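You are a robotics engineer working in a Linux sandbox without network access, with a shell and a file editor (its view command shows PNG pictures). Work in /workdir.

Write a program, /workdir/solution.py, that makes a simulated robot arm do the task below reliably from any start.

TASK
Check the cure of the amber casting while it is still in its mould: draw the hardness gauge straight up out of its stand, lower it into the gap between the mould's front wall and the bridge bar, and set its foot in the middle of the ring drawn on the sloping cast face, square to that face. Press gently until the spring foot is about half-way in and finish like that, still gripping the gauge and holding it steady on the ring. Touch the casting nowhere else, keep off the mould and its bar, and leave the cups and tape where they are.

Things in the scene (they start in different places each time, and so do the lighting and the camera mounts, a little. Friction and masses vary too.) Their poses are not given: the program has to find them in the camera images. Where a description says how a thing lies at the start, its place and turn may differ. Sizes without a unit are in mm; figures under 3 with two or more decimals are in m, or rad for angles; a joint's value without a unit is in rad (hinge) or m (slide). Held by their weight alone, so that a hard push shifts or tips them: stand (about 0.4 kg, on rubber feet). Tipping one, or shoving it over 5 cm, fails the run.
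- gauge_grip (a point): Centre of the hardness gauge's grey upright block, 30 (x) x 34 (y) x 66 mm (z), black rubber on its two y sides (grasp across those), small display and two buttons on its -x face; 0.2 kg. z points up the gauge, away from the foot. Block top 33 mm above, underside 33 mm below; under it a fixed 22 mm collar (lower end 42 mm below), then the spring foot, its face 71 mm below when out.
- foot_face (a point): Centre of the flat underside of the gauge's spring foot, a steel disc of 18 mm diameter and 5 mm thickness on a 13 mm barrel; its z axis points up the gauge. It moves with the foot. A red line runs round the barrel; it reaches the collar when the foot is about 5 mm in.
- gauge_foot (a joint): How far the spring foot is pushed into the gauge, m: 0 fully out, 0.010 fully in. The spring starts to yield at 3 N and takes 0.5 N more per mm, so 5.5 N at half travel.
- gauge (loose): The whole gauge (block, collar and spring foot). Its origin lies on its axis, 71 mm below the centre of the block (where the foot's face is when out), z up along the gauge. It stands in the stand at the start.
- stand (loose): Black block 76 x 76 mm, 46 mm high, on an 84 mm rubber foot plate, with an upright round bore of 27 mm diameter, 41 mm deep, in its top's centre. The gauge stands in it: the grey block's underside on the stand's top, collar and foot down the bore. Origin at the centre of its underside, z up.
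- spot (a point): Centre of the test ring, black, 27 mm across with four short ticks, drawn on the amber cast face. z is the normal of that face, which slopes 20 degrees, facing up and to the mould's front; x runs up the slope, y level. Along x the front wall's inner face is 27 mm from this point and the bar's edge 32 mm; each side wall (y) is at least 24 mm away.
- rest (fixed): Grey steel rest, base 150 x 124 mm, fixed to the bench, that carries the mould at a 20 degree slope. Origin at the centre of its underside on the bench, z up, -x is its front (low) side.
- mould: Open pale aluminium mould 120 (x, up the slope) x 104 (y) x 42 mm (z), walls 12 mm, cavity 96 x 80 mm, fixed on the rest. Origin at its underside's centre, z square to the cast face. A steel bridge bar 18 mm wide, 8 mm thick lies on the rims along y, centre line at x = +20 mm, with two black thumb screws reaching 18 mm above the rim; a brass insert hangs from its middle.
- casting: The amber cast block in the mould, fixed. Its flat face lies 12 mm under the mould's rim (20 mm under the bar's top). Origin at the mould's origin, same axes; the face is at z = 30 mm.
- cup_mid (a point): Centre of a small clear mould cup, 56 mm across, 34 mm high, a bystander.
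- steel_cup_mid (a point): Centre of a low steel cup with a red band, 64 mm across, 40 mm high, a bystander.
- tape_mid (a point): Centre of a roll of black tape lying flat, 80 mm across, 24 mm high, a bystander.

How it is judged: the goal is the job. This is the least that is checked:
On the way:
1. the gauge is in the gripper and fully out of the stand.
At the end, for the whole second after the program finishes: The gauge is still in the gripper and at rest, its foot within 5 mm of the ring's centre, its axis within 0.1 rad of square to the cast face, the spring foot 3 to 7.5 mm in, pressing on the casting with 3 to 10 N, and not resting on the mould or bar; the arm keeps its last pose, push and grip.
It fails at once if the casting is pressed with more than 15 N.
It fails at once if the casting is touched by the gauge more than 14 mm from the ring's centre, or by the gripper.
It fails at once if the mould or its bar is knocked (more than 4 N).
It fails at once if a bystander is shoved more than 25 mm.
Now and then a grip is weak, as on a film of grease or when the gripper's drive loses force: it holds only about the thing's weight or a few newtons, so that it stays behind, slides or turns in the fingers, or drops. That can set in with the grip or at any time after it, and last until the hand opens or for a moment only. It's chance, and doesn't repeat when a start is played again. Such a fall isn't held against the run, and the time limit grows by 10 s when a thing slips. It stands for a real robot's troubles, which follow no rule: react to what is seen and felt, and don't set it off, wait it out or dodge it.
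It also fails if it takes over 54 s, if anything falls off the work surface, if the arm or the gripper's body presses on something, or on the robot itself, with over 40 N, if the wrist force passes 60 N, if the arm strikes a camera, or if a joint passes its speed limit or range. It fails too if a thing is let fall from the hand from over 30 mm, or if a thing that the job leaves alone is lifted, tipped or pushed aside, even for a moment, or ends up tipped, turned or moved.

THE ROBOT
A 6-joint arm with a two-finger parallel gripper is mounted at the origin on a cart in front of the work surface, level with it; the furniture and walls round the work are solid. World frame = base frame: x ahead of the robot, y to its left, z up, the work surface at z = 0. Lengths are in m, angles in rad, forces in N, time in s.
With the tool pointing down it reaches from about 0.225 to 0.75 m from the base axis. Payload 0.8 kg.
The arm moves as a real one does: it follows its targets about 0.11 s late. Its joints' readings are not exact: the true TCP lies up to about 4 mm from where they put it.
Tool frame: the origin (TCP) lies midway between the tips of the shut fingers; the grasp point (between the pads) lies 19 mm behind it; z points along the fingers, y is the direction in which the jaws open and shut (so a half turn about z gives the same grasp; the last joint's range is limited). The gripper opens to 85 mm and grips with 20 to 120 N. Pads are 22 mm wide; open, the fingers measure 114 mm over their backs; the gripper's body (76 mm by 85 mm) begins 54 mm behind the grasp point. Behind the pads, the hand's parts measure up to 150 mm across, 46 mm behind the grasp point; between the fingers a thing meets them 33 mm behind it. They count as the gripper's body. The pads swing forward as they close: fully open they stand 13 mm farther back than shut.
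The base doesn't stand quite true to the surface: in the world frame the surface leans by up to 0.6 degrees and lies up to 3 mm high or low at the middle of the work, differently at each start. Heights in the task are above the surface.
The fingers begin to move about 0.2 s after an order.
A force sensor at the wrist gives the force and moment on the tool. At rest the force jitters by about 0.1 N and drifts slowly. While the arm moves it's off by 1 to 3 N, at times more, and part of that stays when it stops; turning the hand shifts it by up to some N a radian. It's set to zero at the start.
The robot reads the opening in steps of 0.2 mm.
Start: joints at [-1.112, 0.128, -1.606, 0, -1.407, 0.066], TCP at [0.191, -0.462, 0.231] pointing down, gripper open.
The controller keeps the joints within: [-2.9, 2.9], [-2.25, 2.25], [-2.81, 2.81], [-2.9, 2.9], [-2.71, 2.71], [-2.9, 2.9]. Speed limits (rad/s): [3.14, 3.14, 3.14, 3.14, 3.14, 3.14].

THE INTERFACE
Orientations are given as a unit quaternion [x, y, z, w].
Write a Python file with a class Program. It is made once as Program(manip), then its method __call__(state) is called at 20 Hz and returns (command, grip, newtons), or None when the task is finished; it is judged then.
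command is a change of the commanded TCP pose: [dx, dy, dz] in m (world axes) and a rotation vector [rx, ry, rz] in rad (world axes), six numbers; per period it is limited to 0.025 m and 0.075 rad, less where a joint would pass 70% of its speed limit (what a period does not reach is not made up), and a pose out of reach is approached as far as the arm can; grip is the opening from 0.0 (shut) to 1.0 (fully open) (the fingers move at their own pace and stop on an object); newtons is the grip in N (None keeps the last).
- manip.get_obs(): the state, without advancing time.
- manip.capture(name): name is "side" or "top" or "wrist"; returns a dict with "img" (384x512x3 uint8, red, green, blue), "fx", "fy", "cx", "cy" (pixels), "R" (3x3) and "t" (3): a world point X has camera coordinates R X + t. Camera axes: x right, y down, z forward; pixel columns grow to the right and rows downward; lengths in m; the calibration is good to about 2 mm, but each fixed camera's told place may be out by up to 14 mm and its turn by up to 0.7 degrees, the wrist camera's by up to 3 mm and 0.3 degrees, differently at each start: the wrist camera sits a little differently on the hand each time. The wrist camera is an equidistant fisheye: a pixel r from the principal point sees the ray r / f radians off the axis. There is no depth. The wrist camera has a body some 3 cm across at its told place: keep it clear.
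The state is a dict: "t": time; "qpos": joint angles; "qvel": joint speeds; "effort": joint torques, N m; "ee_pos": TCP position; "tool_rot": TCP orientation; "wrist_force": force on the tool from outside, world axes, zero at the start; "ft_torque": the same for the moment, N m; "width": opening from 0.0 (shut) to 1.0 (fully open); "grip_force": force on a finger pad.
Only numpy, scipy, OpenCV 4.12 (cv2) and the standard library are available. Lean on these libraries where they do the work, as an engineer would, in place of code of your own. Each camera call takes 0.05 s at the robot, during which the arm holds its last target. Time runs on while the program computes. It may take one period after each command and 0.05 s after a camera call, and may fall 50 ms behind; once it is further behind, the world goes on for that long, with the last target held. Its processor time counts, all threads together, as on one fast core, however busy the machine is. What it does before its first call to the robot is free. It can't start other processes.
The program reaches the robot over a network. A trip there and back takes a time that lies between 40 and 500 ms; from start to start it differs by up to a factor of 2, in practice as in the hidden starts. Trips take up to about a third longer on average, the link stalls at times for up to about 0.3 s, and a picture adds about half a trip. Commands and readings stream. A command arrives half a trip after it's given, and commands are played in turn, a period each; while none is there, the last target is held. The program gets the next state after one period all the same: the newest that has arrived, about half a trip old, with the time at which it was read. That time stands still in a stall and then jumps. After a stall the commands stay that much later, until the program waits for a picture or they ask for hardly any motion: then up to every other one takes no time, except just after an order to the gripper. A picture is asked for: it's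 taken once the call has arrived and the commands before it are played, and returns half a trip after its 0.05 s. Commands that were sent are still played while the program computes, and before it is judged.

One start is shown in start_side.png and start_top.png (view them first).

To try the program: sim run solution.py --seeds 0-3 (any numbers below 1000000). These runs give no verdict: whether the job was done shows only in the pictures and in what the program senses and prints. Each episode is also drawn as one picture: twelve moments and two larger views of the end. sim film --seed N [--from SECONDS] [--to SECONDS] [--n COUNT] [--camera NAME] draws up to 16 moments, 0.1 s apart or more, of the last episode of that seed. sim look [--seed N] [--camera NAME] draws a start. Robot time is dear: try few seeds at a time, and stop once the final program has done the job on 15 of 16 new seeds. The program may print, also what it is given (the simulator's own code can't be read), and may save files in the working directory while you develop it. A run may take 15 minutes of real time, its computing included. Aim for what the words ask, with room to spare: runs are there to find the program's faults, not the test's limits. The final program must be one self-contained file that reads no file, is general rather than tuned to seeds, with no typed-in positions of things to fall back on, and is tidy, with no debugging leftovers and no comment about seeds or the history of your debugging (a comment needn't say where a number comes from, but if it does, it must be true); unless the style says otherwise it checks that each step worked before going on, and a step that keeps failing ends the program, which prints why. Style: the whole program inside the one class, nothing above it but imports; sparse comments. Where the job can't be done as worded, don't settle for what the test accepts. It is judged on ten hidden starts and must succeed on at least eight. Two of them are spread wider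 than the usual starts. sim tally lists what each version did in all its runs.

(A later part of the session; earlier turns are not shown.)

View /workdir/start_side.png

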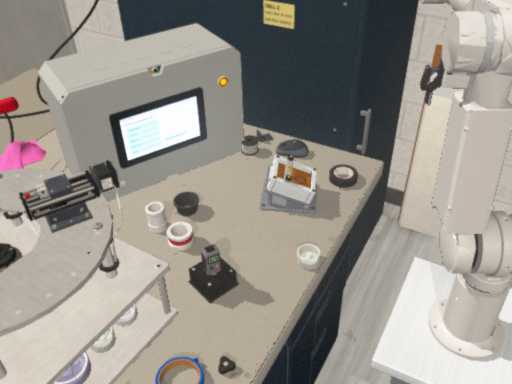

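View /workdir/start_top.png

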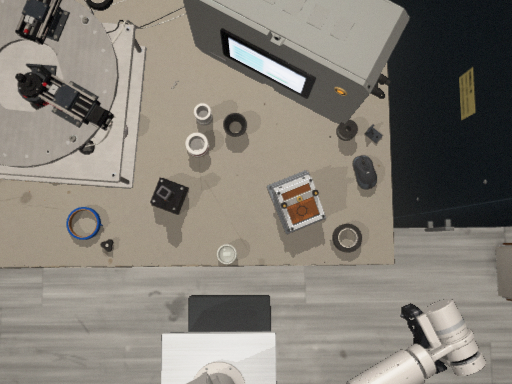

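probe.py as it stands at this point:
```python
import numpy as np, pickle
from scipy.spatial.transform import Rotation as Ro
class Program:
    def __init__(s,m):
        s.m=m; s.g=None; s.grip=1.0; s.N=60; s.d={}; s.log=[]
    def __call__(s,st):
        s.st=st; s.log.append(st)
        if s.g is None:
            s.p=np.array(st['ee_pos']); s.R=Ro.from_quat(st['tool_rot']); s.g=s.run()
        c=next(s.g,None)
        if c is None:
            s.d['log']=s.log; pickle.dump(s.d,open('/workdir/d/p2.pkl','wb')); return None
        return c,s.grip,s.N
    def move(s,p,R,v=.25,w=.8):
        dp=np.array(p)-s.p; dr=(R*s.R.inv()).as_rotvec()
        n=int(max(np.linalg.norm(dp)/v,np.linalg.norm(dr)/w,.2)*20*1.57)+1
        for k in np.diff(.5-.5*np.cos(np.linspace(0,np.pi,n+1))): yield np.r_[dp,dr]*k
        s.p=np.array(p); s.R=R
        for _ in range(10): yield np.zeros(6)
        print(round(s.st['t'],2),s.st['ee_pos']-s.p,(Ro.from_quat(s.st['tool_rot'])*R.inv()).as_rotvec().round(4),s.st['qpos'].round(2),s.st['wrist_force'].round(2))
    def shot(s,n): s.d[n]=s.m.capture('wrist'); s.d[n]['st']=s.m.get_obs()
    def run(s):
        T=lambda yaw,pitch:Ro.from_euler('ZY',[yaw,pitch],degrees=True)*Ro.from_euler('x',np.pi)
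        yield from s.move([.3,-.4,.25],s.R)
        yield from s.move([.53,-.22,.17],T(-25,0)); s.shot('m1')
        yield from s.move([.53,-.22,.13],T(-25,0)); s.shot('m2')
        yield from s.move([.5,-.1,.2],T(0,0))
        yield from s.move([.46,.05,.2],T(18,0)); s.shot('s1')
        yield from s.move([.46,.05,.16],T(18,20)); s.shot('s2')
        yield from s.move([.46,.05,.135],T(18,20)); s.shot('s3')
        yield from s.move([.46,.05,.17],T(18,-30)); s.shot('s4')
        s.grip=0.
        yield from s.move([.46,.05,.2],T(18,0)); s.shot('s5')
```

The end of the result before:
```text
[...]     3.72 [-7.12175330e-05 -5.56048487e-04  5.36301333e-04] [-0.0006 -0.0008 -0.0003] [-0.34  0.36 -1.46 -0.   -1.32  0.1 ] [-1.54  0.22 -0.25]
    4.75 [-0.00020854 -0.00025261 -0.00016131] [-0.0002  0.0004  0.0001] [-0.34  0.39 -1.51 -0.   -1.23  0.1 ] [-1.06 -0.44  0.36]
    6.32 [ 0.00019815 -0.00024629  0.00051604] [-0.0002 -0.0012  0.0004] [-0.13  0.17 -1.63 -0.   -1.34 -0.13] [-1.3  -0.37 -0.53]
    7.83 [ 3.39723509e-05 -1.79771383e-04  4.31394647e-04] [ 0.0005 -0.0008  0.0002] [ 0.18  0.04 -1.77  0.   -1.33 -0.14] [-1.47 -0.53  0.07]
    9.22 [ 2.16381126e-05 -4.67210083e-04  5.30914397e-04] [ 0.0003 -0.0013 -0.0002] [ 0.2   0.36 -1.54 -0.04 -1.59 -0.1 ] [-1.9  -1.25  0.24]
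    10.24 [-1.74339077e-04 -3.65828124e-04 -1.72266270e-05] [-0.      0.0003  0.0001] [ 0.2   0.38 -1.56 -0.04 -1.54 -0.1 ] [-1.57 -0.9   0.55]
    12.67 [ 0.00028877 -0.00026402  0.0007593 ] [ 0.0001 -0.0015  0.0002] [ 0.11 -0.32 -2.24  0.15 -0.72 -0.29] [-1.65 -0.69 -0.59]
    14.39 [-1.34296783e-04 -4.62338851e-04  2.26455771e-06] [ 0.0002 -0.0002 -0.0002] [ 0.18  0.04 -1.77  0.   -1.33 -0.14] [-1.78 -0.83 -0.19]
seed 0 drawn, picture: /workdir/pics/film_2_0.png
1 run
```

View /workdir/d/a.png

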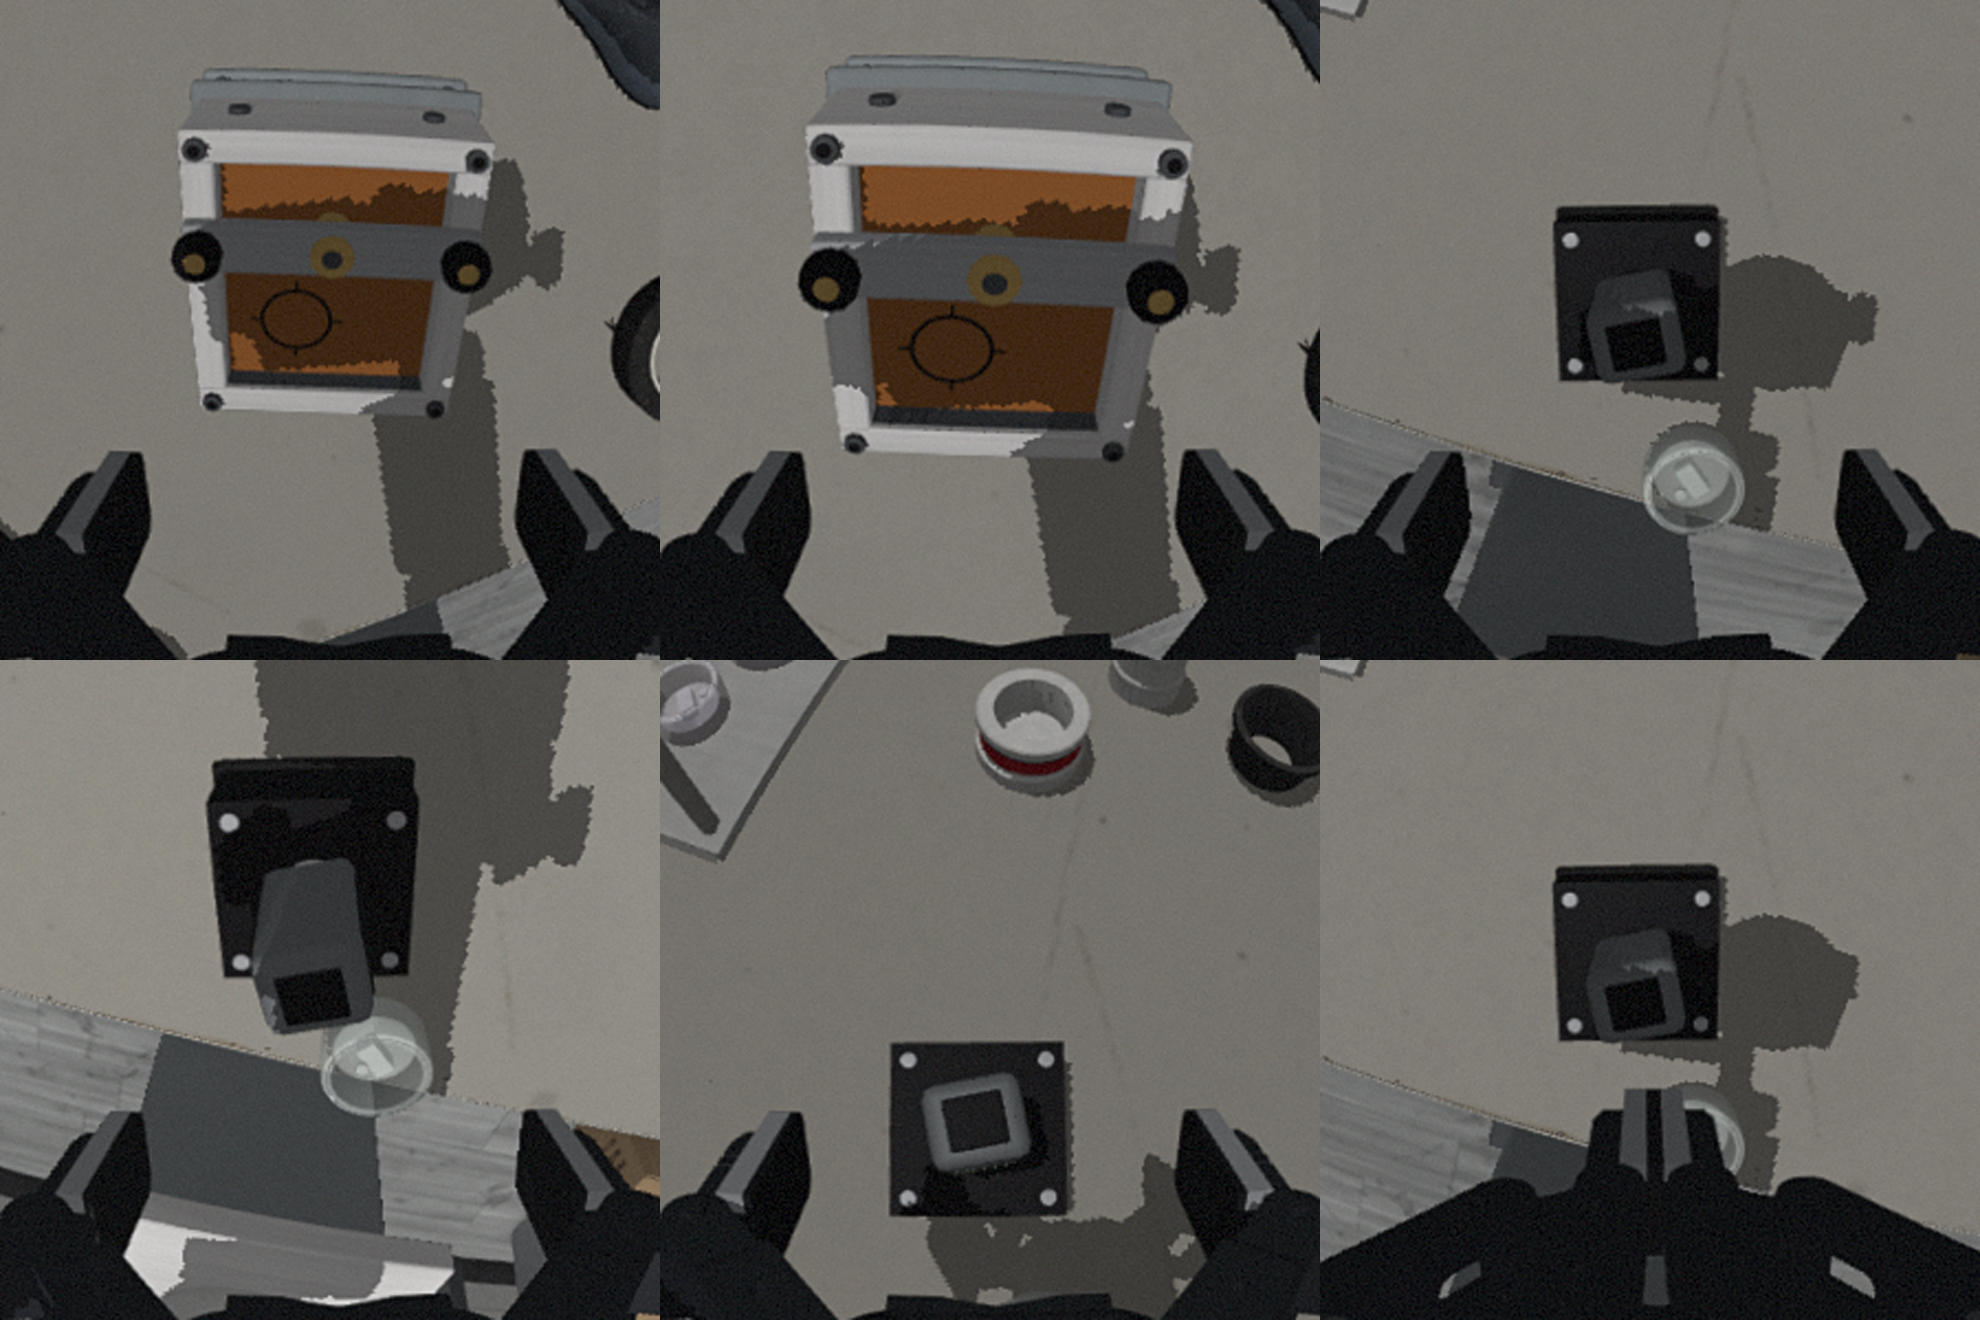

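```bash
cd /workdir; cat > d/u.py <<'E'
import pickle,numpy as np,cv2
from scipy.spatial.transform import Rotation as Ro
from scipy.optimize import least_squares
np.set_printoptions(precision=4,suppress=True,linewidth=150)
def proj(cam,P):
    c=P@cam['R'].T+cam['t'];r=np.hypot(c[...,0],c[...,1]);k=np.arctan2(r,c[...,2])/np.maximum(r,1e-9)
    return np.stack([cam['fx']*c[...,0]*k+cam['cx'],cam['fy']*c[...,1]*k+cam['cy']],-1)
def rect(cam,o,R,half,step):
    a=np.arange(half,-half,-step);x,y=np.meshgrid(a,a,indexing='ij')
    uv=proj(cam,o+x[...,None]*R[:,0]+y[...,None]*R[:,1]).astype(np.float32)
    return cv2.remap(cam['img'],uv[...,0],uv[...,1],cv2.INTER_CUBIC)
def gam(i,g=.55): return (255*(i/255.)**g).astype(np.uint8)[...,::-1]
def tri(cams,uvs):
    r=least_squares(lambda P:np.concatenate([proj(c,P)-u for c,u in zip(cams,uvs)]),[.5,0,.05]);return r.x,np.abs(r.fun).max()
E
cat > d/t.py <<'E'
from u import *
d=pickle.load(open('d/p2.pkl','rb'))
f=lambda x,y:np.array([(x%660+.5)/2.2-.5+106,(y%660+.5)/2.2-.5+40])
S=[]
for a,b,c in [((1570,240),(229,823),(908,1060)),((1703,239),(396,820),(1046,1059)),((1575,366),(241,962),(908,1198)),((1702,364),(390,960),(1048,1197))]:
    P,e=tri([d['s1'],d['s2'],d['s4']],[f(*a),f(*b),f(*c)]);print(P,e);S.append(P)
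S=np.array(S);print(S.mean(0),np.linalg.norm(S-S[[1,3,0,2]],axis=1))
P,e=tri([d['s1'],d['s2'],d['s4']],[f(1637,345),f(312,996),f(976,1121)]);print(P,e)
R=Ro.from_euler('z',28,degrees=True).as_matrix()
cv2.imwrite('d/a.png',np.hstack([gam(rect(d[k],P,R,.03,.0001)) for k in('s1','s3','s4')]))
E
python3 d/t.py
```

View /workdir/d/a.png

```text
[0.4786 0.0933 0.0485] 0.664736479090692
[0.4977 0.0361 0.0476] 0.5674009325554152
[0.4217 0.074  0.0491] 0.8417460682041735
[0.4409 0.017  0.0485] 0.3210346841230489
[0.4597 0.0551 0.0484] [0.0603 0.0599 0.06   0.0602]
[0.46   0.0545 0.1138] 0.6155053155565042
```

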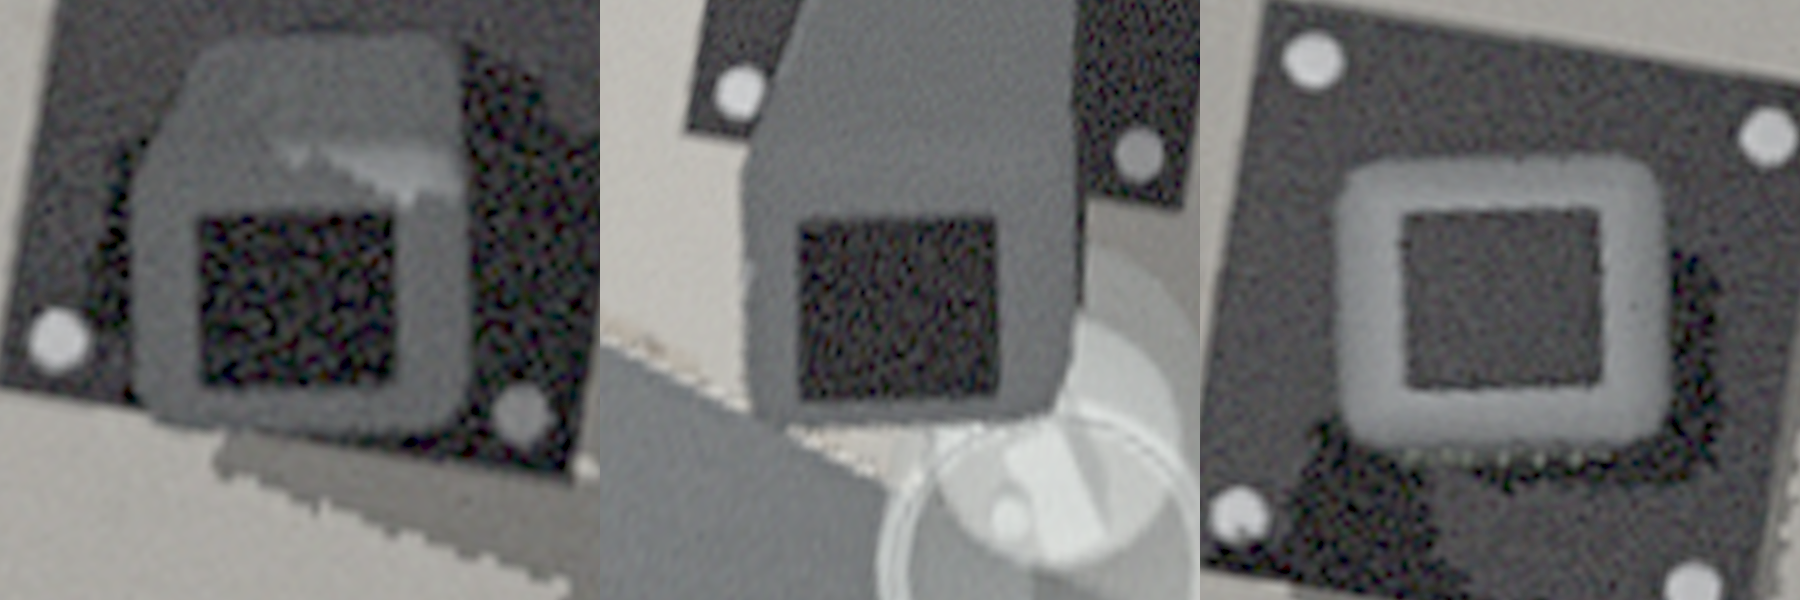

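```bash
cd /workdir; python3 - <<'E'
s=open('probe.py').read()
s=s[:s.index("        yield from s.move([.3,-.4")].replace('p2.pkl','p3.pkl')+'''        yield from s.move([.3,-.4,.25],s.R)
        yield from s.move([.50,-.21,.17],T(-25,-20)); s.shot('m1')
        yield from s.move([.53,-.22,.14],T(-25,0)); s.shot('m2')
        yield from s.move([.5,-.1,.2],T(0,0))
        R=T(30,20); G=np.array([.46,.055,.089])+R.apply([0,0,.017])
        yield from s.move(G+[0,0,.08],R); s.shot('s1')
        yield from s.move(G,R,.1); s.shot('s2')
        s.grip=0.
        for _ in range(25): yield np.zeros(6)
        print(s.st); s.shot('s3')
        yield from s.move(G+[0,0,.06],R,.06); s.shot('s4')
        yield from s.move(G+[0,0,.12],R); s.shot('s5')
        yield from s.move([.53,-.2,.19],T(-25,0)); s.shot('s6')
        yield from s.move([.515,-.197,.15],T(-25,0),.05); s.shot('s7'); s.d['side']=s.m.capture('side')
'''
open('probe.py','w').write(s)
E
sim run probe.py --seeds 0; cat > d/t.py <<'E'
from u import *
d=pickle.load(open('d/p3.pkl','rb'))
im=[cv2.resize(gam(d[k]['img'][60:360,106:406],.7),None,fx=2.2,fy=2.2,interpolation=cv2.INTER_CUBIC) for k in ('m1','s2','s3','s4','s6','s7')]
cv2.imwrite('d/a.png',np.vstack([np.hstack(im[:3]),np.hstack(im[3:])]))
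E
python3 d/t.py
```

View /workdir/d/a.png

```text
seed 0: ran (21.5 s)
  peaks (forces smoothed over 0.04 s; joint_speed as a share of its limit): {'wrist_N': 7.18, 'joint_speed': 0.28}
  printed:
    1.26 [ 0.00015286 -0.00014096  0.00038142] [-0.0008 -0.0003  0.0002] [-0.86  0.12 -1.57  0.   -1.45  0.32] [ 0.16  0.04 -0.11]
    3.61 [ 8.15203846e-05 -4.59666305e-04  6.22908439e-04] [-0.0005 -0.0011 -0.0003] [-0.31  0.02 -1.91 -0.05 -0.87  0.15] [-1.51 -0.01 -0.5 ]
    5.02 [-1.37470439e-04 -4.80913370e-05  3.05195580e-04] [-0.0006 -0.0006  0.0005] [-0.34  0.38 -1.5  -0.   -1.25  0.1 ] [-1.31 -0.16 -0.29]
    6.58 [ 0.0001922  -0.00023643  0.00051324] [ 0.0001 -0.0012  0.0001] [-0.13  0.17 -1.63  0.   -1.34 -0.13] [-1.23 -0.3   0.06]
    8.33 [ 5.68933949e-05 -3.64397061e-04  4.43174567e-04] [ 0.0003 -0.0009  0.0001] [ 0.25  0.34 -1.58 -0.09 -1.56 -0.26] [-1.46 -1.4   0.39]
    10.32 [ 0.00017379 -0.00030441  0.00051244] [ 0.0004 -0.001   0.0001] [ 0.25  0.43 -1.65 -0.09 -1.4  -0.24] [-1.85 -1.4   0.34]
    {'t': 11.75, 'qpos': array([ 0.24676321,  0.42816864, -1.65367697, -0.09470575, -1.39660957,
           -0.24437357]), 'qvel': array([ 0.00024525,  0.00093226,  0.00061839, -0.00086615, -0.00018745,
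           -0.00052398]), 'effort': array([ -1.20389859, -17.45605321,   9.26932675,  -0.93295624,
            -0.07198474,   0.04388844]), 'ee_pos': array([0.45499104, 0.05187388, 0.07368222]), 'tool_rot': array([ 0.95130938,  0.25491932, -0.1673992 ,  0.04476728]), 'wrist_force': array([-2.05475524,  1.38135765,  6.65735902]), 'ft_torque': array([ 0.52723049,  0.32872724, -0.14474334]), 'grip_force': 61.31465792655945, 'width': 0.39022248243559715}
    14.04 [ 7.43319942e-05 -3.31808872e-04  3.60385301e-04] [ 0.0004 -0.0007  0.    ] [ 0.25  0.36 -1.6  -0.09 -1.52 -0.26] [-1.55 -1.   -2.34]
    15.11 [ 0.00029633 -0.00014586  0.00067061] [ 0.0011 -0.0016 -0.0001] [ 0.25  0.31 -1.53 -0.09 -1.64 -0.27] [-1.57 -1.   -2.23]
    17.8 [ 1.23588729e-04 -5.24282650e-05  4.34359922e-04] [-0.0004 -0.0007  0.0004] [-0.3   0.33 -1.46 -0.   -1.35  0.13] [-1.44  0.18 -3.02]
    19.82 [ 0.00019412 -0.00033003  0.00052256] [-0.0005 -0.001  -0.    ] [-0.31  0.32 -1.56 -0.   -1.26  0.13] [-0.85  0.29 -2.24]
seed 0 drawn, picture: /workdir/pics/film_3_0.png
1 run
```

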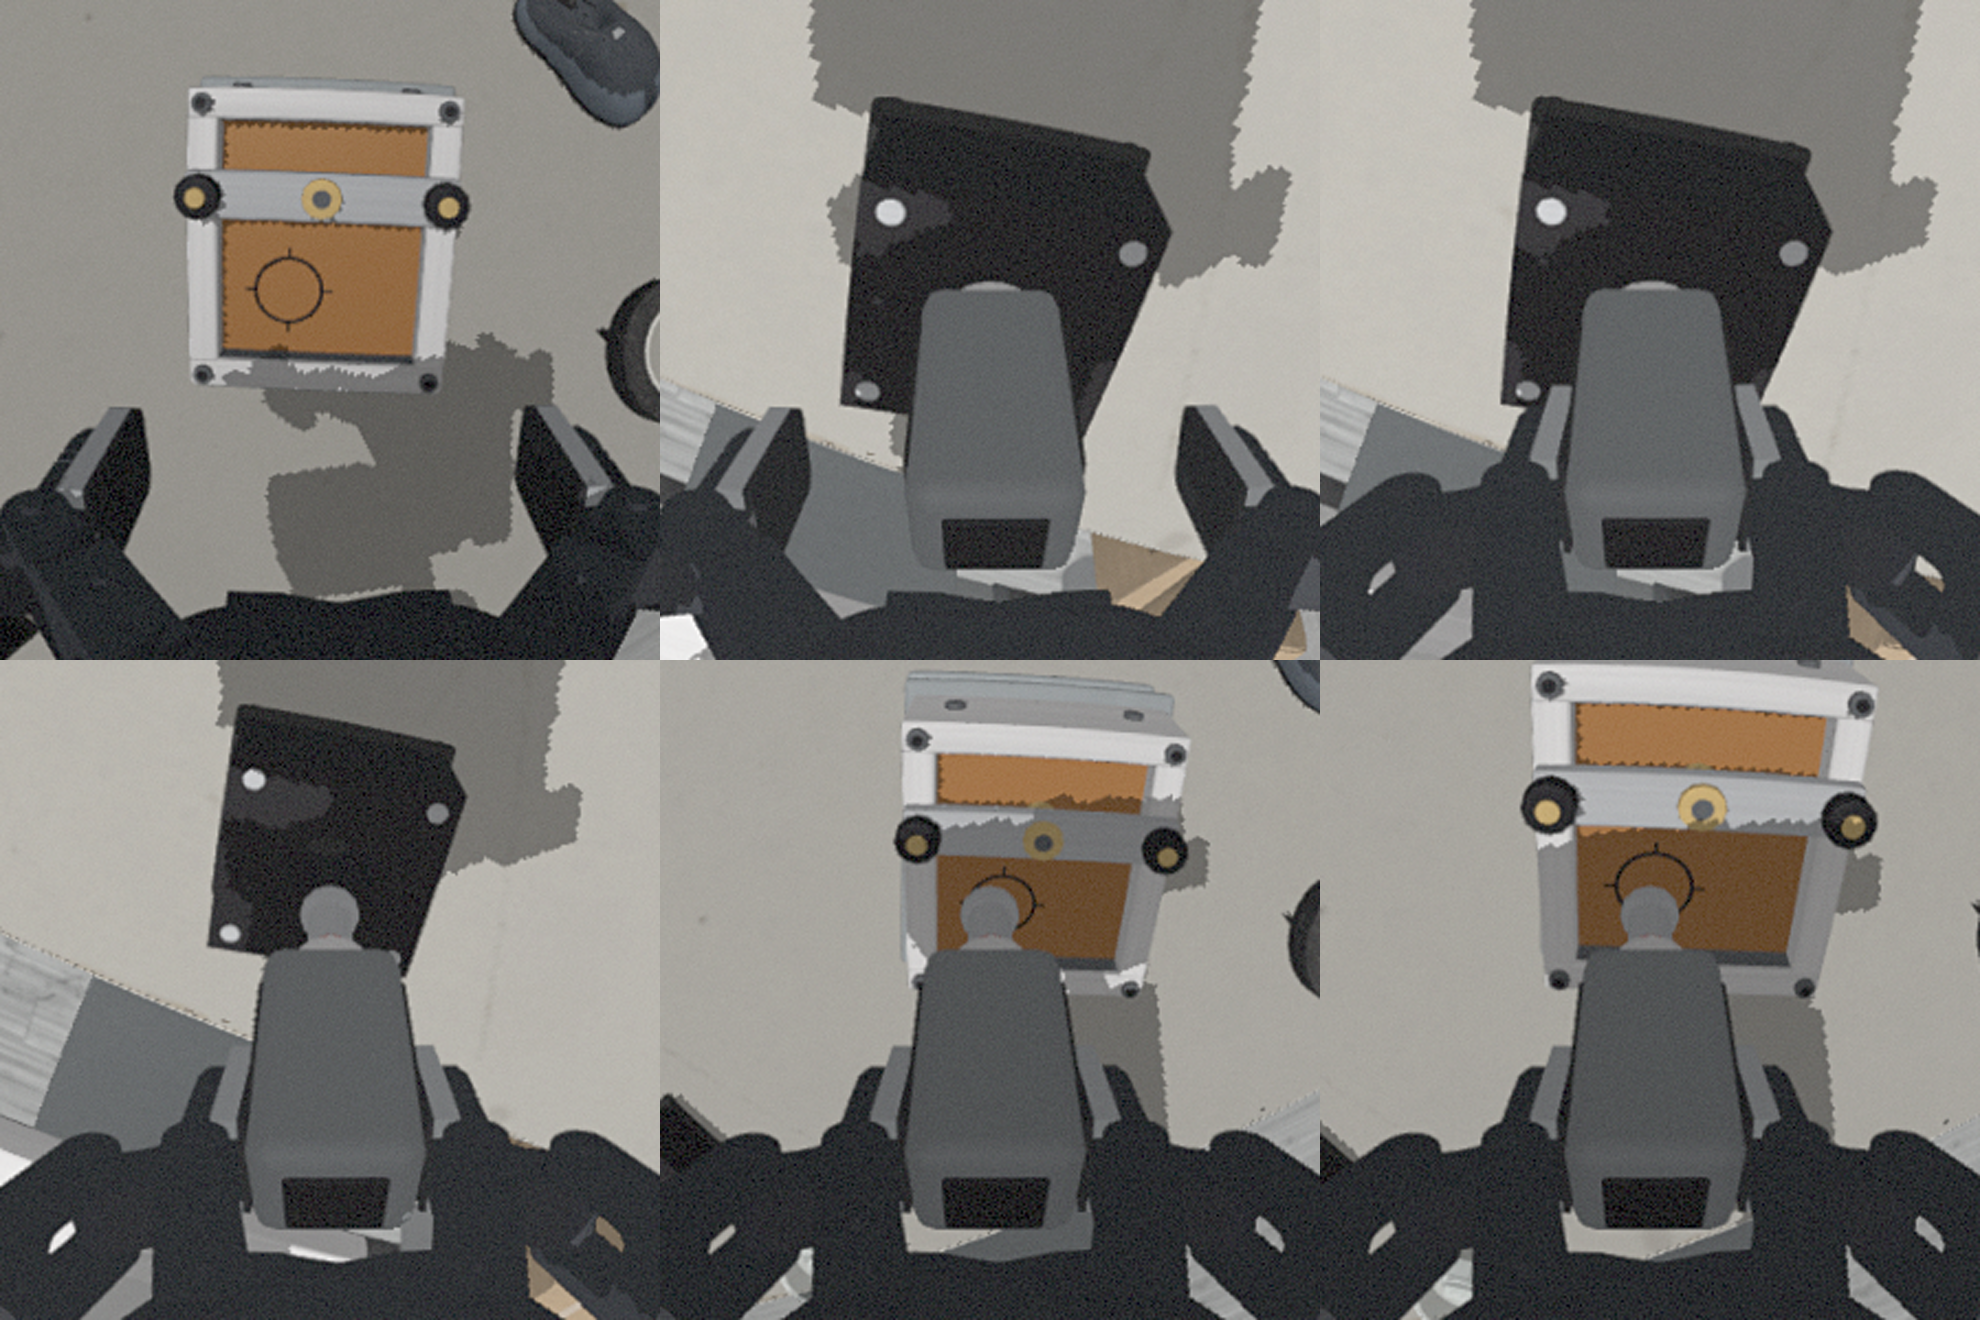

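```bash
cd /workdir; cat > d/t.py <<'E'
from u import *
d=pickle.load(open('d/p3.pkl','rb'))
im=[cv2.resize(gam(d[k]['img'][130:335,190:325],.6),None,fx=6,fy=6,interpolation=cv2.INTER_CUBIC) for k in ('s5','s7')]
cv2.imwrite('d/a.png',np.hstack(im))
print(d['s7']['img'][165:200:2,256]); print(d['m1']['img'][200,200:215])
# turntable heights
p=pickle.load(open('d/probe.pkl','rb'))
cv2.imwrite('d/b.png',np.hstack([cv2.resize(p['top']['img'][0:250,0:250,::-1],None,fx=3.5,fy=3.5),cv2.resize(p['side']['img'][130:380,0:250,::-1],None,fx=3.5,fy=3.5)]))
L=d['log']
for s in L:
    if 10.3<s['t']<14.2: print(round(s['t'],2),s['ee_pos'][2].round(4),s['wrist_force'].round(2),round(s['width'],3),round(s['grip_force'],1))
E
python3 d/t.py
```

View /workdir/d/a.png

View /workdir/d/b.png

```text
[[77 81 79]
 [77 77 80]
 [77 77 81]
 [75 76 76]
 [76 77 80]
 [77 78 78]
 [75 79 78]
 [71 75 75]
 [76 78 79]
 [76 78 77]
 [88 89 89]
 [96 95 96]
 [94 92 94]
 [77 75 76]
 [47 48 49]
 [50 52 54]
 [50 51 52]
 [51 54 53]]
[[170 168 168]
 [172 172 171]
 [169 168 165]
 [161 159 159]
 [120 119 119]
 [ 73  75  75]
 [ 70  65  62]
 [101  70  46]
 [119  74  36]
 [118  73  36]
 [120  74  37]
 [115  72  35]
 [115  70  37]
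 [117  74  39]
 [117  74  39]]
10.32 0.0735 [-1.85 -1.4   0.34] 1.0 0.0
10.56 0.0735 [-1.97 -1.12  0.57] 1.0 0.0
10.61 0.0735 [-1.87 -1.33  0.27] 1.0 0.0
10.66 0.0735 [-1.5  -1.37  0.42] 1.0 0.0
10.71 0.0735 [-1.83 -1.23  0.23] 1.0 0.0
10.74 0.0735 [-1.73 -1.36  0.43] 1.0 0.0
10.81 0.0735 [-1.83 -1.35  0.43] 0.973 0.0
10.85 0.0735 [-1.83 -1.19  0.34] 0.909 0.0
10.9 0.0735 [-1.67 -1.07  0.59] 0.831 0.0
10.96 0.0735 [-1.76 -1.2   0.22] 0.733 0.0
11.01 0.0735 [-1.74 -1.14  0.34] 0.648 0.0
11.05 0.0735 [-1.75 -1.11  0.37] 0.575 0.0
11.11 0.0735 [-1.98 -1.06  0.34] 0.468 0.0
11.16 0.0737 [-2.87  2.91  6.4 ] 0.39 61.3
11.21 0.0737 [-1.91  1.59  6.8 ] 0.39 61.3
11.25 0.0737 [-2.    1.4   6.51] 0.39 61.3
11.31 0.0737 [-2.21  1.59  6.48] 0.39 61.3
11.35 0.0737 [-2.13  1.6   6.57] 0.39 61.3
11.39 0.0737 [-2.13  1.47  6.81] 0.39 61.3
11.45 0.0737 [-2.29  1.66  6.62] 0.39 61.3
11.51 0.0737 [-2.08  1.57  6.53] 0.39 61.3
11.55 0.0737 [-1.87  1.79  6.72] 0.39 61.3
11.61 0.0737 [-2.26  1.49  6.54] 0.39 61.3
11.64 0.0737 [-2.39  1.42  6.75] 0.39 61.3
11.69 0.0737 [-2.35  1.61  6.74] 0.39 61.3
11.75 0.0737 [-2.05  1.38  6.66] 0.39 61.3
11.98 0.0737 [-1.96  1.58  6.7 ] 0.39 61.3
12.03 0.0737 [-2.24  1.45  6.46] 0.39 61.3
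12.09 0.0737 [-1.87  1.63  6.78] 0.39 61.3
12.14 0.0737 [-2.13  1.59  6.5 ] 0.39 61.3
12.17 0.0737 [-2.16  1.53  6.56] 0.39 61.3
12.22 0.0737 [-2.07  1.57  2.23] 0.39 61.0
12.29 0.0739 [-1.88 -0.74 -2.66] 0.39 60.4
12.33 0.0744 [-1.59 -0.68 -2.05] 0.39 60.4
12.38 0.0755 [-2.21 -0.89 -2.43] 0.39 60.4
12.43 0.0769 [-1.86 -0.77 -2.86] 0.39 60.4
12.49 0.0797 [-1.48 -0.42 -2.11] 0.39 60.4
12.53 0.0816 [-1.63 -0.08 -2.08] 0.39 60.4
12.59 0.0846 [-1.85 -0.54 -2.39] 0.39 60.4
12.63 0.0867 [-2.15 -0.76 -1.79] 0.39 60.4
12.69 0.0899 [-1.95 -1.21 -2.37] 0.39 60.4
12.73 0.0922 [-2.05 -1.23 -2.09] 0.39 60.4
12.78 0.095 [-1.87 -0.85 -2.08] 0.39 60.4
12.84 0.0984 [-2.05 -1.14 -2.03] 0.39 60.4
12.89 0.1013 [-1.93 -1.43 -2.33] 0.39 60.4
12.92 0.1028 [-1.8  -1.59 -2.55] 0.39 60.4
12.98 0.1067 [-1.63 -1.4  -2.01] 0.39 60.4
13.04 0.1101 [-1.31 -1.3  -1.86] 0.39 60.4
13.09 0.1129 [-1.51 -0.75 -2.37] 0.39 60.4
13.12 0.1143 [-2.03 -0.76 -2.07] 0.39 60.4
13.18 0.1179 [-1.74 -0.78 -1.93] 0.39 60.4
13.23 0.1204 [-1.61 -1.04 -2.47] 0.39 60.4
13.29 0.123 [-1.7  -1.28 -2.42] 0.39 60.4
13.34 0.125 [-1.86 -0.95 -2.01] 0.39 60.4
13.39 0.1268 [-1.37 -1.09 -2.09] 0.39 60.4
13.44 0.1285 [-2.3  -0.39 -2.08] 0.39 60.4
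13.49 0.1299 [-2.33 -0.76 -2.23] 0.39 60.4
13.53 0.131 [-1.75 -0.38 -2.45] 0.39 60.4
13.58 0.132 [-1.52 -1.14 -2.1 ] 0.39 60.4
13.64 0.1328 [-1.66 -1.61 -2.59] 0.39 60.4
13.68 0.1332 [-1.39 -1.13 -2.19] 0.39 60.4
13.74 0.1334 [-1.34 -1.34 -2.29] 0.39 60.4
13.79 0.1334 [-1.66 -1.31 -2.49] 0.39 60.4
13.84 0.1334 [-1.45 -1.29 -2.52] 0.39 60.4
13.89 0.1334 [-1.36 -1.1  -2.6 ] 0.39 60.4
13.93 0.1334 [-1.39 -0.93 -2.12] 0.39 60.4
13.98 0.1334 [-1.44 -1.19 -2.25] 0.39 60.4
14.04 0.1334 [-1.55 -1.   -2.34] 0.39 60.4
```

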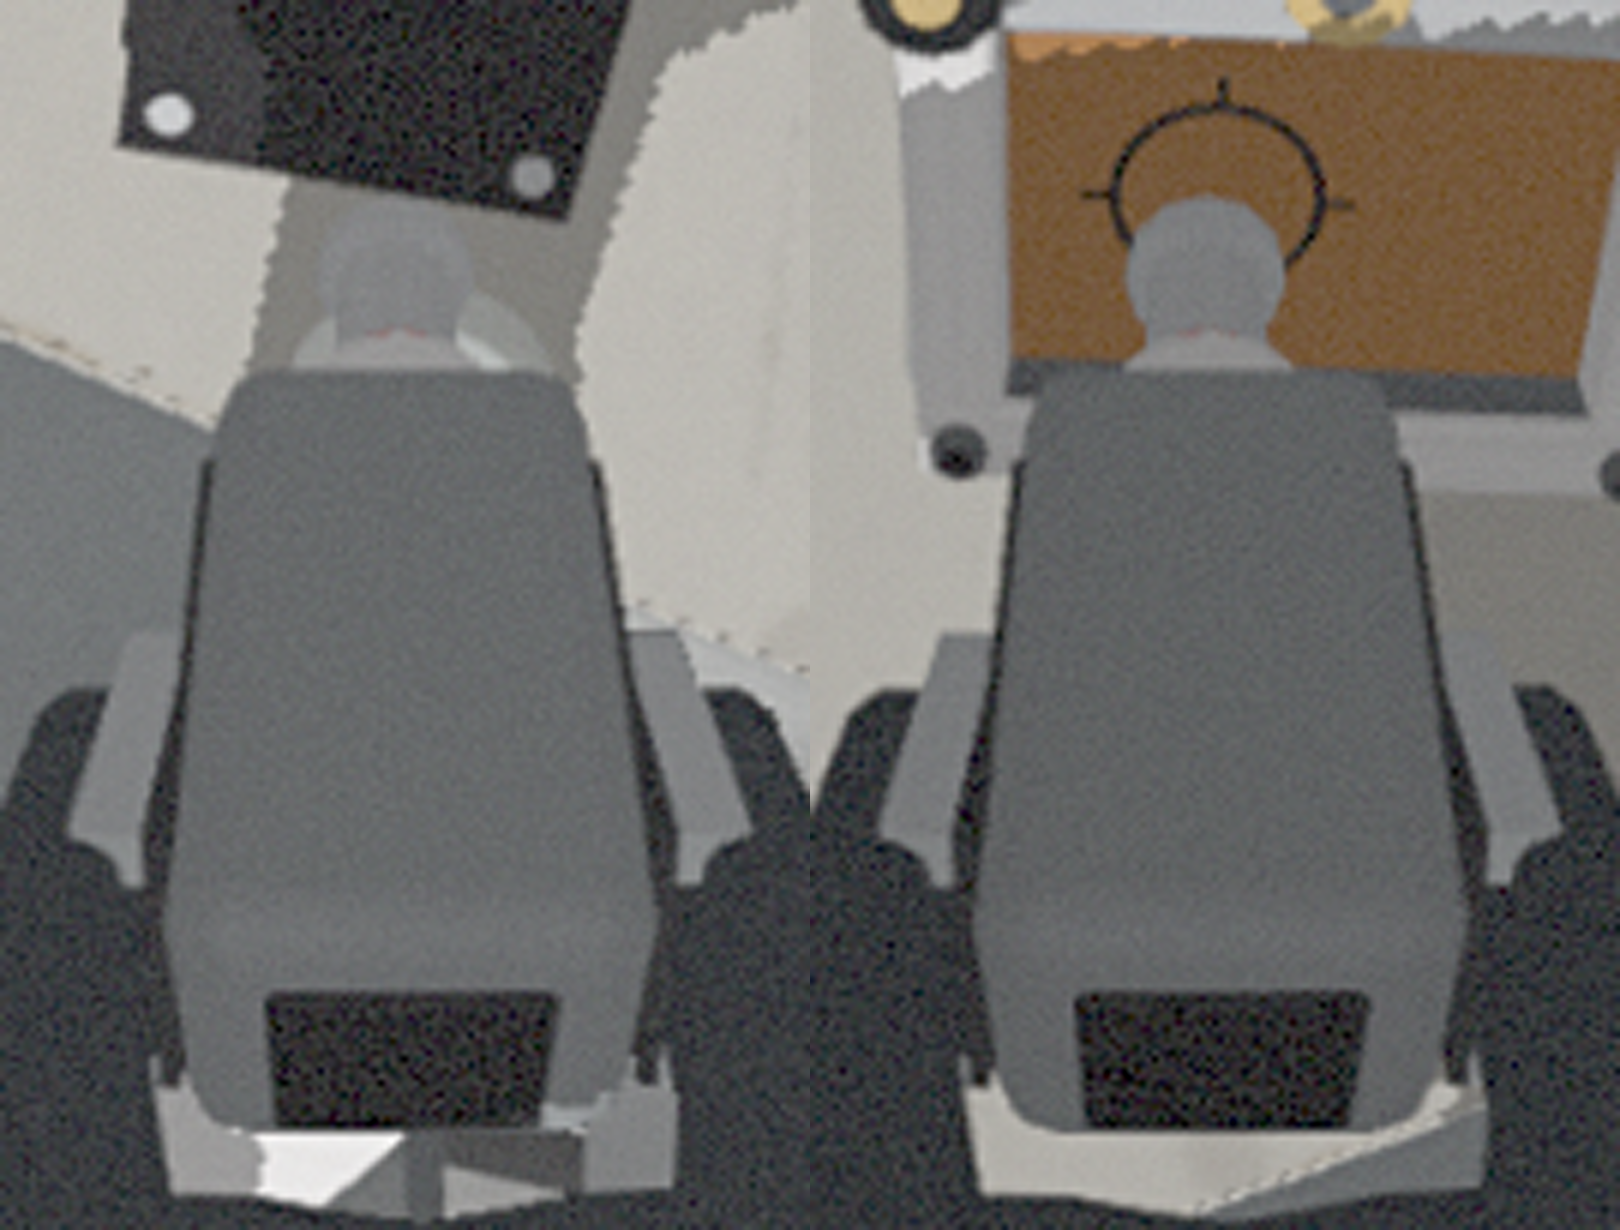

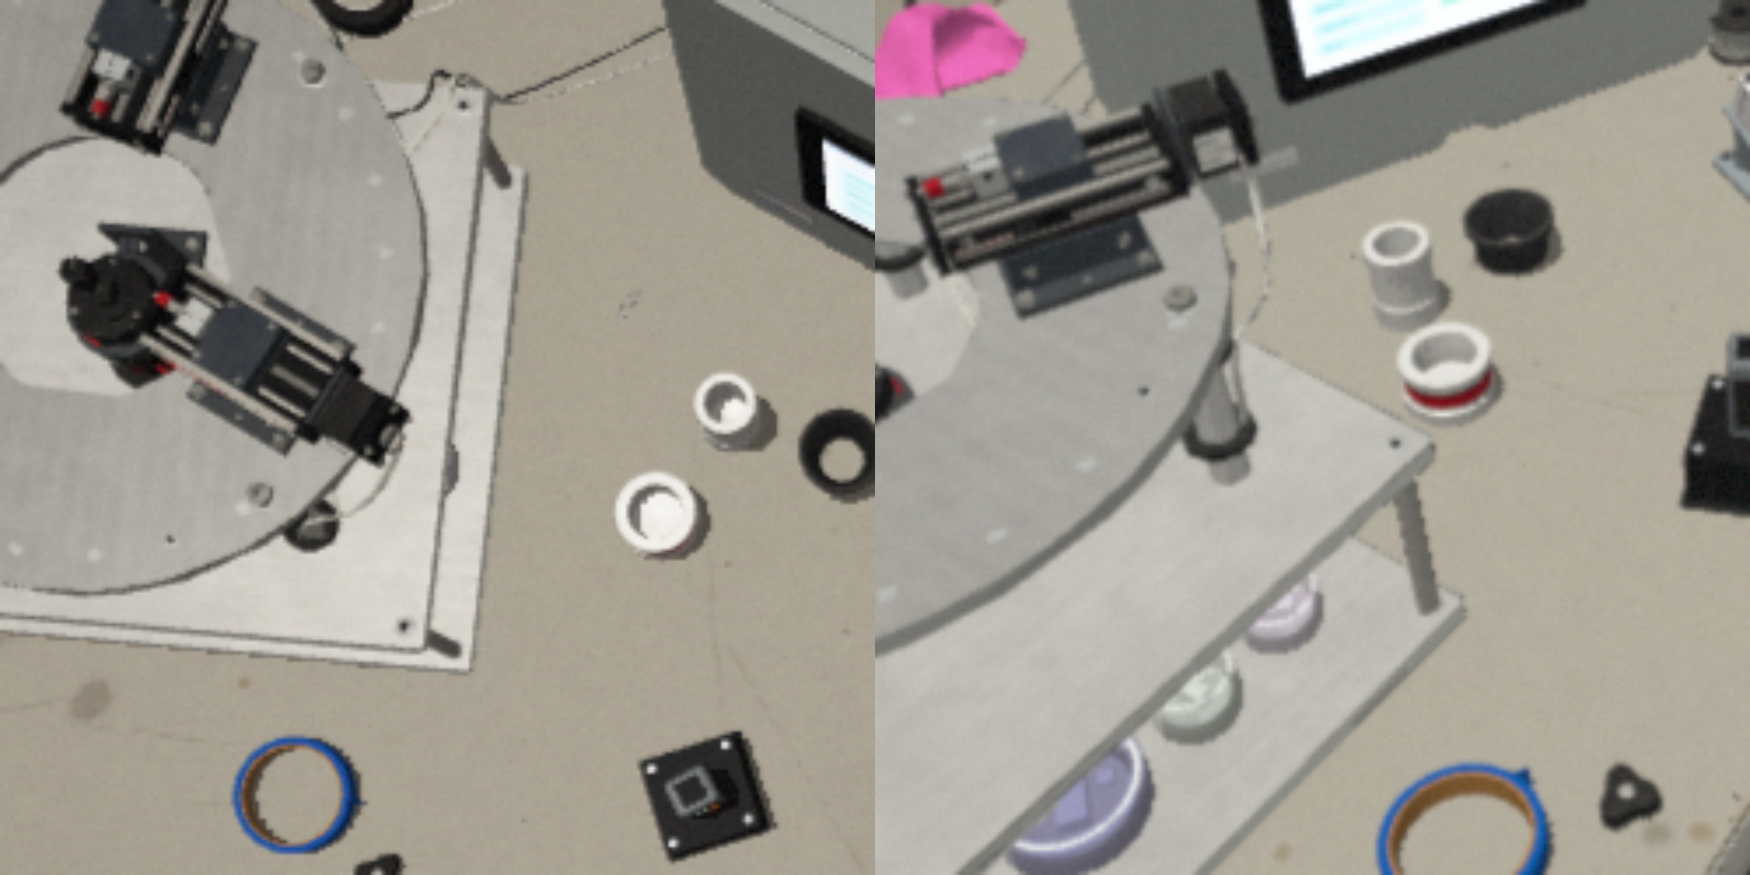

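```bash
cd /workdir; cat > d/t.py <<'E'
from u import *
p=pickle.load(open('d/probe.pkl','rb'))
def pp(cam,P):
    c=P@cam['R'].T+cam['t']
    return np.stack([cam['fx']*c[...,0]/c[...,2]+cam['cx'],cam['fy']*c[...,1]/c[...,2]+cam['cy']],-1)
for a,b in [((424,648),(1435,445)),((470,670),(1465,600)),((260,493),(1180,297)),((385,462),(1255,120)),((732,750),(1810,395))]:
    r=least_squares(lambda P:np.r_[pp(p['top'],P)-np.array(a)/3.5,pp(p['side'],P)-(np.array(b)-[875,0])/3.5-[0,130]],[.5,0,0]);print(r.x,r.fun)
cam=p['top']
import time
def plan(cam,z,step=.002):
    x,y=np.meshgrid(np.arange(.25,.8,step),np.arange(-.45,.45,step),indexing='ij')
    P=np.stack([x,y,np.full_like(x,z)],-1);uv=pp(cam,P).astype(np.float32)
    return cv2.remap(cam['img'],uv[...,0],uv[...,1],cv2.INTER_LINEAR),P
for s in range(64):
    cam['img']=cv2.imread(f'd/top_{s}.png')[...,::-1].copy()
    t=time.time()
    im,P=plan(cam,.046)
    g=np.log(im.mean(2).astype(np.float32)+20)
    dots=cv2.dilate(g-cv2.medianBlur(g,5)*0-cv2.morphologyEx(g,cv2.MORPH_OPEN,np.ones((7,7))),np.ones((3,3)))
    base=cv2.morphologyEx(g,cv2.MORPH_OPEN,np.ones((7,7)))
    res=[]
    def at(m,r,a): return np.stack([np.roll(m,(-round(r*np.cos(b)),-round(r*np.sin(b))),(0,1)) for b in a+np.arange(4)*np.pi/2])
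    for a in np.radians(np.arange(-45,45,5)):
        d=np.sort(at(dots,21.2,a+np.pi/4),0)
        inner=at(g,15,a).mean(0); outer=at(g,26,a).mean(0)
        sc=np.minimum((d[0]+d[1])/2,outer-inner)
        i=np.unravel_index(sc.argmax(),sc.shape);res.append((sc[i],a,i,sc))
    b=max(res,key=lambda r:r[0]); allm=np.max([r[3] for r in res],0); i=b[2]; allm[max(0,i[0]-25):i[0]+25,max(0,i[1]-25):i[1]+25]=0
    print(s,P[i].round(3),round(np.degrees(b[1])),round(b[0],2),round(allm.max(),2),P[np.unravel_index(allm.argmax(),allm.shape)],round(time.time()-t,2))
E
python3 d/t.py
```

```text
[0.5657 0.2466 0.1297] [ 1.9701  3.2471 -2.9362 -0.4162]
[ 0.5642  0.2466 -0.0113] [ 1.6327  2.7619 -2.427  -0.3157]
[0.6531 0.3198 0.2672] [ 2.5088  3.6074 -3.3616 -0.6929]
[0.6678 0.2275 0.3146] [ 1.0765  1.5828 -1.5884 -0.3101]
[0.4699 0.0176 0.0123] [  6.353   12.5222 -11.956   -0.7832]
0 [0.47  0.06  0.046] 15 1.18 0.36 [ 0.55  -0.224  0.046] 0.15
1 [0.496 0.078 0.046] 15 1.25 0.34 [ 0.578 -0.174  0.046] 0.14
2 [0.544 0.172 0.046] 10 0.98 0.4 [0.762 0.37  0.046] 0.13
3 [0.542 0.154 0.046] -10 0.79 0.34 [ 0.504 -0.19   0.046] 0.13
4 [0.472 0.194 0.046] 25 1.18 0.61 [0.748 0.372 0.046] 0.13
5 [0.432 0.176 0.046] 10 1.14 0.37 [ 0.544 -0.046  0.046] 0.13
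6 [0.446 0.16  0.046] -25 0.97 0.35 [ 0.534 -0.15   0.046] 0.13
7 [0.462 0.09  0.046] -10 0.97 0.42 [ 0.606 -0.152  0.046] 0.13
8 [0.574 0.176 0.046] -10 1.02 0.47 [0.76  0.368 0.046] 0.13
9 [0.55  0.084 0.046] -5 1.0 0.43 [ 0.542 -0.168  0.046] 0.13
10 [0.452 0.252 0.046] 20 0.94 0.35 [0.76  0.392 0.046] 0.13
11 [0.42  0.116 0.046] -10 1.18 0.55 [0.76  0.354 0.046] 0.13
12 [0.57  0.112 0.046] -30 1.12 0.45 [ 0.492 -0.124  0.046] 0.14
13 [0.474 0.082 0.046] -10 0.79 0.37 [ 0.544 -0.218  0.046] 0.13
14 [0.584 0.114 0.046] 15 1.17 0.43 [0.754 0.376 0.046] 0.13
15 [0.516 0.042 0.046] 15 0.8 0.36 [ 0.52  -0.192  0.046] 0.13
16 [0.576 0.142 0.046] -20 1.21 0.4 [ 0.464 -0.046  0.046] 0.14
17 [0.438 0.212 0.046] -15 0.85 0.33 [ 0.584 -0.246  0.046] 0.13
18 [0.58  0.098 0.046] -15 1.1 0.4 [ 0.646 -0.226  0.046] 0.13
19 [0.488 0.178 0.046] 25 0.96 0.37 [ 0.436 -0.01   0.046] 0.14
20 [0.498 0.13  0.046] 10 0.96 0.38 [ 0.59  -0.098  0.046] 0.13
21 [0.456 0.186 0.046] -20 0.83 0.36 [ 0.454 -0.082  0.046] 0.13
22 [0.478 0.01  0.046] 5 1.07 0.51 [0.756 0.348 0.046] 0.14
23 [0.48  0.132 0.046] -10 1.2 0.47 [ 0.564 -0.042  0.046] 0.13
24 [0.488 0.12  0.046] 10 1.13 0.32 [0.794 0.342 0.046] 0.13
25 [0.574 0.17  0.046] 15 0.9 0.33 [ 0.53  -0.216  0.046] 0.13
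26 [0.494 0.252 0.046] 0 0.93 0.35 [ 0.478 -0.148  0.046] 0.13
27 [0.45  0.246 0.046] -10 1.2 0.34 [ 0.554 -0.202  0.046] 0.13
28 [0.634 0.084 0.046] -10 1.1 0.5 [ 0.484 -0.084  0.046] 0.13
29 [0.476 0.158 0.046] 15 1.26 0.5 [0.758 0.356 0.046] 0.13
30 [0.448 0.134 0.046] -15 1.05 0.36 [ 0.478 -0.226  0.046] 0.13
31 [0.508 0.166 0.046] 10 0.95 0.41 [ 0.564 -0.16   0.046] 0.12
32 [0.516 0.09  0.046] -10 1.29 0.42 [0.768 0.382 0.046] 0.13
33 [0.538 0.056 0.046] -15 1.23 0.47 [0.746 0.35  0.046] 0.13
34 [0.5   0.18  0.046] 25 0.9 0.3 [ 0.452 -0.14   0.046] 0.13
35 [0.428 0.232 0.046] 20 0.62 0.33 [ 0.51  -0.258  0.046] 0.13
36 [0.494 0.188 0.046] -10 1.0 0.43 [0.76  0.342 0.046] 0.13
37 [0.512 0.09  0.046] 20 1.13 0.43 [ 0.508 -0.174  0.046] 0.13
38 [0.548 0.134 0.046] -25 0.85 0.46 [ 0.528 -0.228  0.046] 0.13
39 [0.44  0.122 0.046] 15 1.07 0.37 [ 0.462 -0.146  0.046] 0.13
40 [0.476 0.104 0.046] -25 0.8 0.38 [ 0.486 -0.192  0.046] 0.13
41 [0.432 0.082 0.046] 10 0.88 0.46 [0.758 0.358 0.046] 0.13
42 [0.606 0.082 0.046] -10 0.82 0.33 [ 0.53  -0.234  0.046] 0.13
43 [0.486 0.036 0.046] 25 0.96 0.47 [0.768 0.37  0.046] 0.13
44 [0.506 0.166 0.046] 30 1.27 0.41 [0.75  0.346 0.046] 0.13
45 [0.398 0.202 0.046] 10 1.13 0.53 [ 0.536 -0.038  0.046] 0.13
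46 [0.518 0.196 0.046] 20 1.17 0.41 [ 0.576 -0.286  0.046] 0.13
47 [0.466 0.128 0.046] 15 1.11 0.43 [ 0.556 -0.086  0.046] 0.13
48 [0.578 0.076 0.046] -25 1.13 0.52 [0.758 0.348 0.046] 0.12
49 [0.538 0.038 0.046] 20 0.93 0.39 [ 0.58  -0.152  0.046] 0.13
50 [0.532 0.026 0.046] 25 1.25 0.44 [ 0.58  -0.19   0.046] 0.13
51 [0.484 0.186 0.046] 25 1.0 0.4 [ 0.552 -0.206  0.046] 0.14
52 [0.564 0.09  0.046] 25 1.29 0.48 [0.768 0.376 0.046] 0.13
53 [0.566 0.076 0.046] -10 1.28 0.53 [ 0.528 -0.164  0.046] 0.13
54 [0.498 0.162 0.046] -5 0.77 0.3 [0.75  0.37  0.046] 0.14
55 [0.514 0.086 0.046] -10 1.15 0.44 [ 0.522 -0.064  0.046] 0.13
56 [0.44  0.182 0.046] -25 1.23 0.44 [0.754 0.368 0.046] 0.14
57 [0.418 0.156 0.046] -20 1.07 0.49 [0.758 0.338 0.046] 0.14
58 [0.554 0.172 0.046] 0 0.88 0.33 [0.608 0.004 0.046] 0.14
59 [0.622 0.014 0.046] -5 0.88 0.44 [ 0.644 -0.176  0.046] 0.14
60 [0.462 0.178 0.046] 10 0.83 0.45 [ 0.644 -0.264  0.046] 0.14
61 [0.638 0.052 0.046] 15 1.02 0.38 [ 0.48  -0.126  0.046] 0.14
62 [0.48  0.106 0.046] 20 1.35 0.58 [0.758 0.362 0.046] 0.14
63 [0.546 0.126 0.046] -5 0.87 0.27 [ 0.552 -0.072  0.046] 0.13
```

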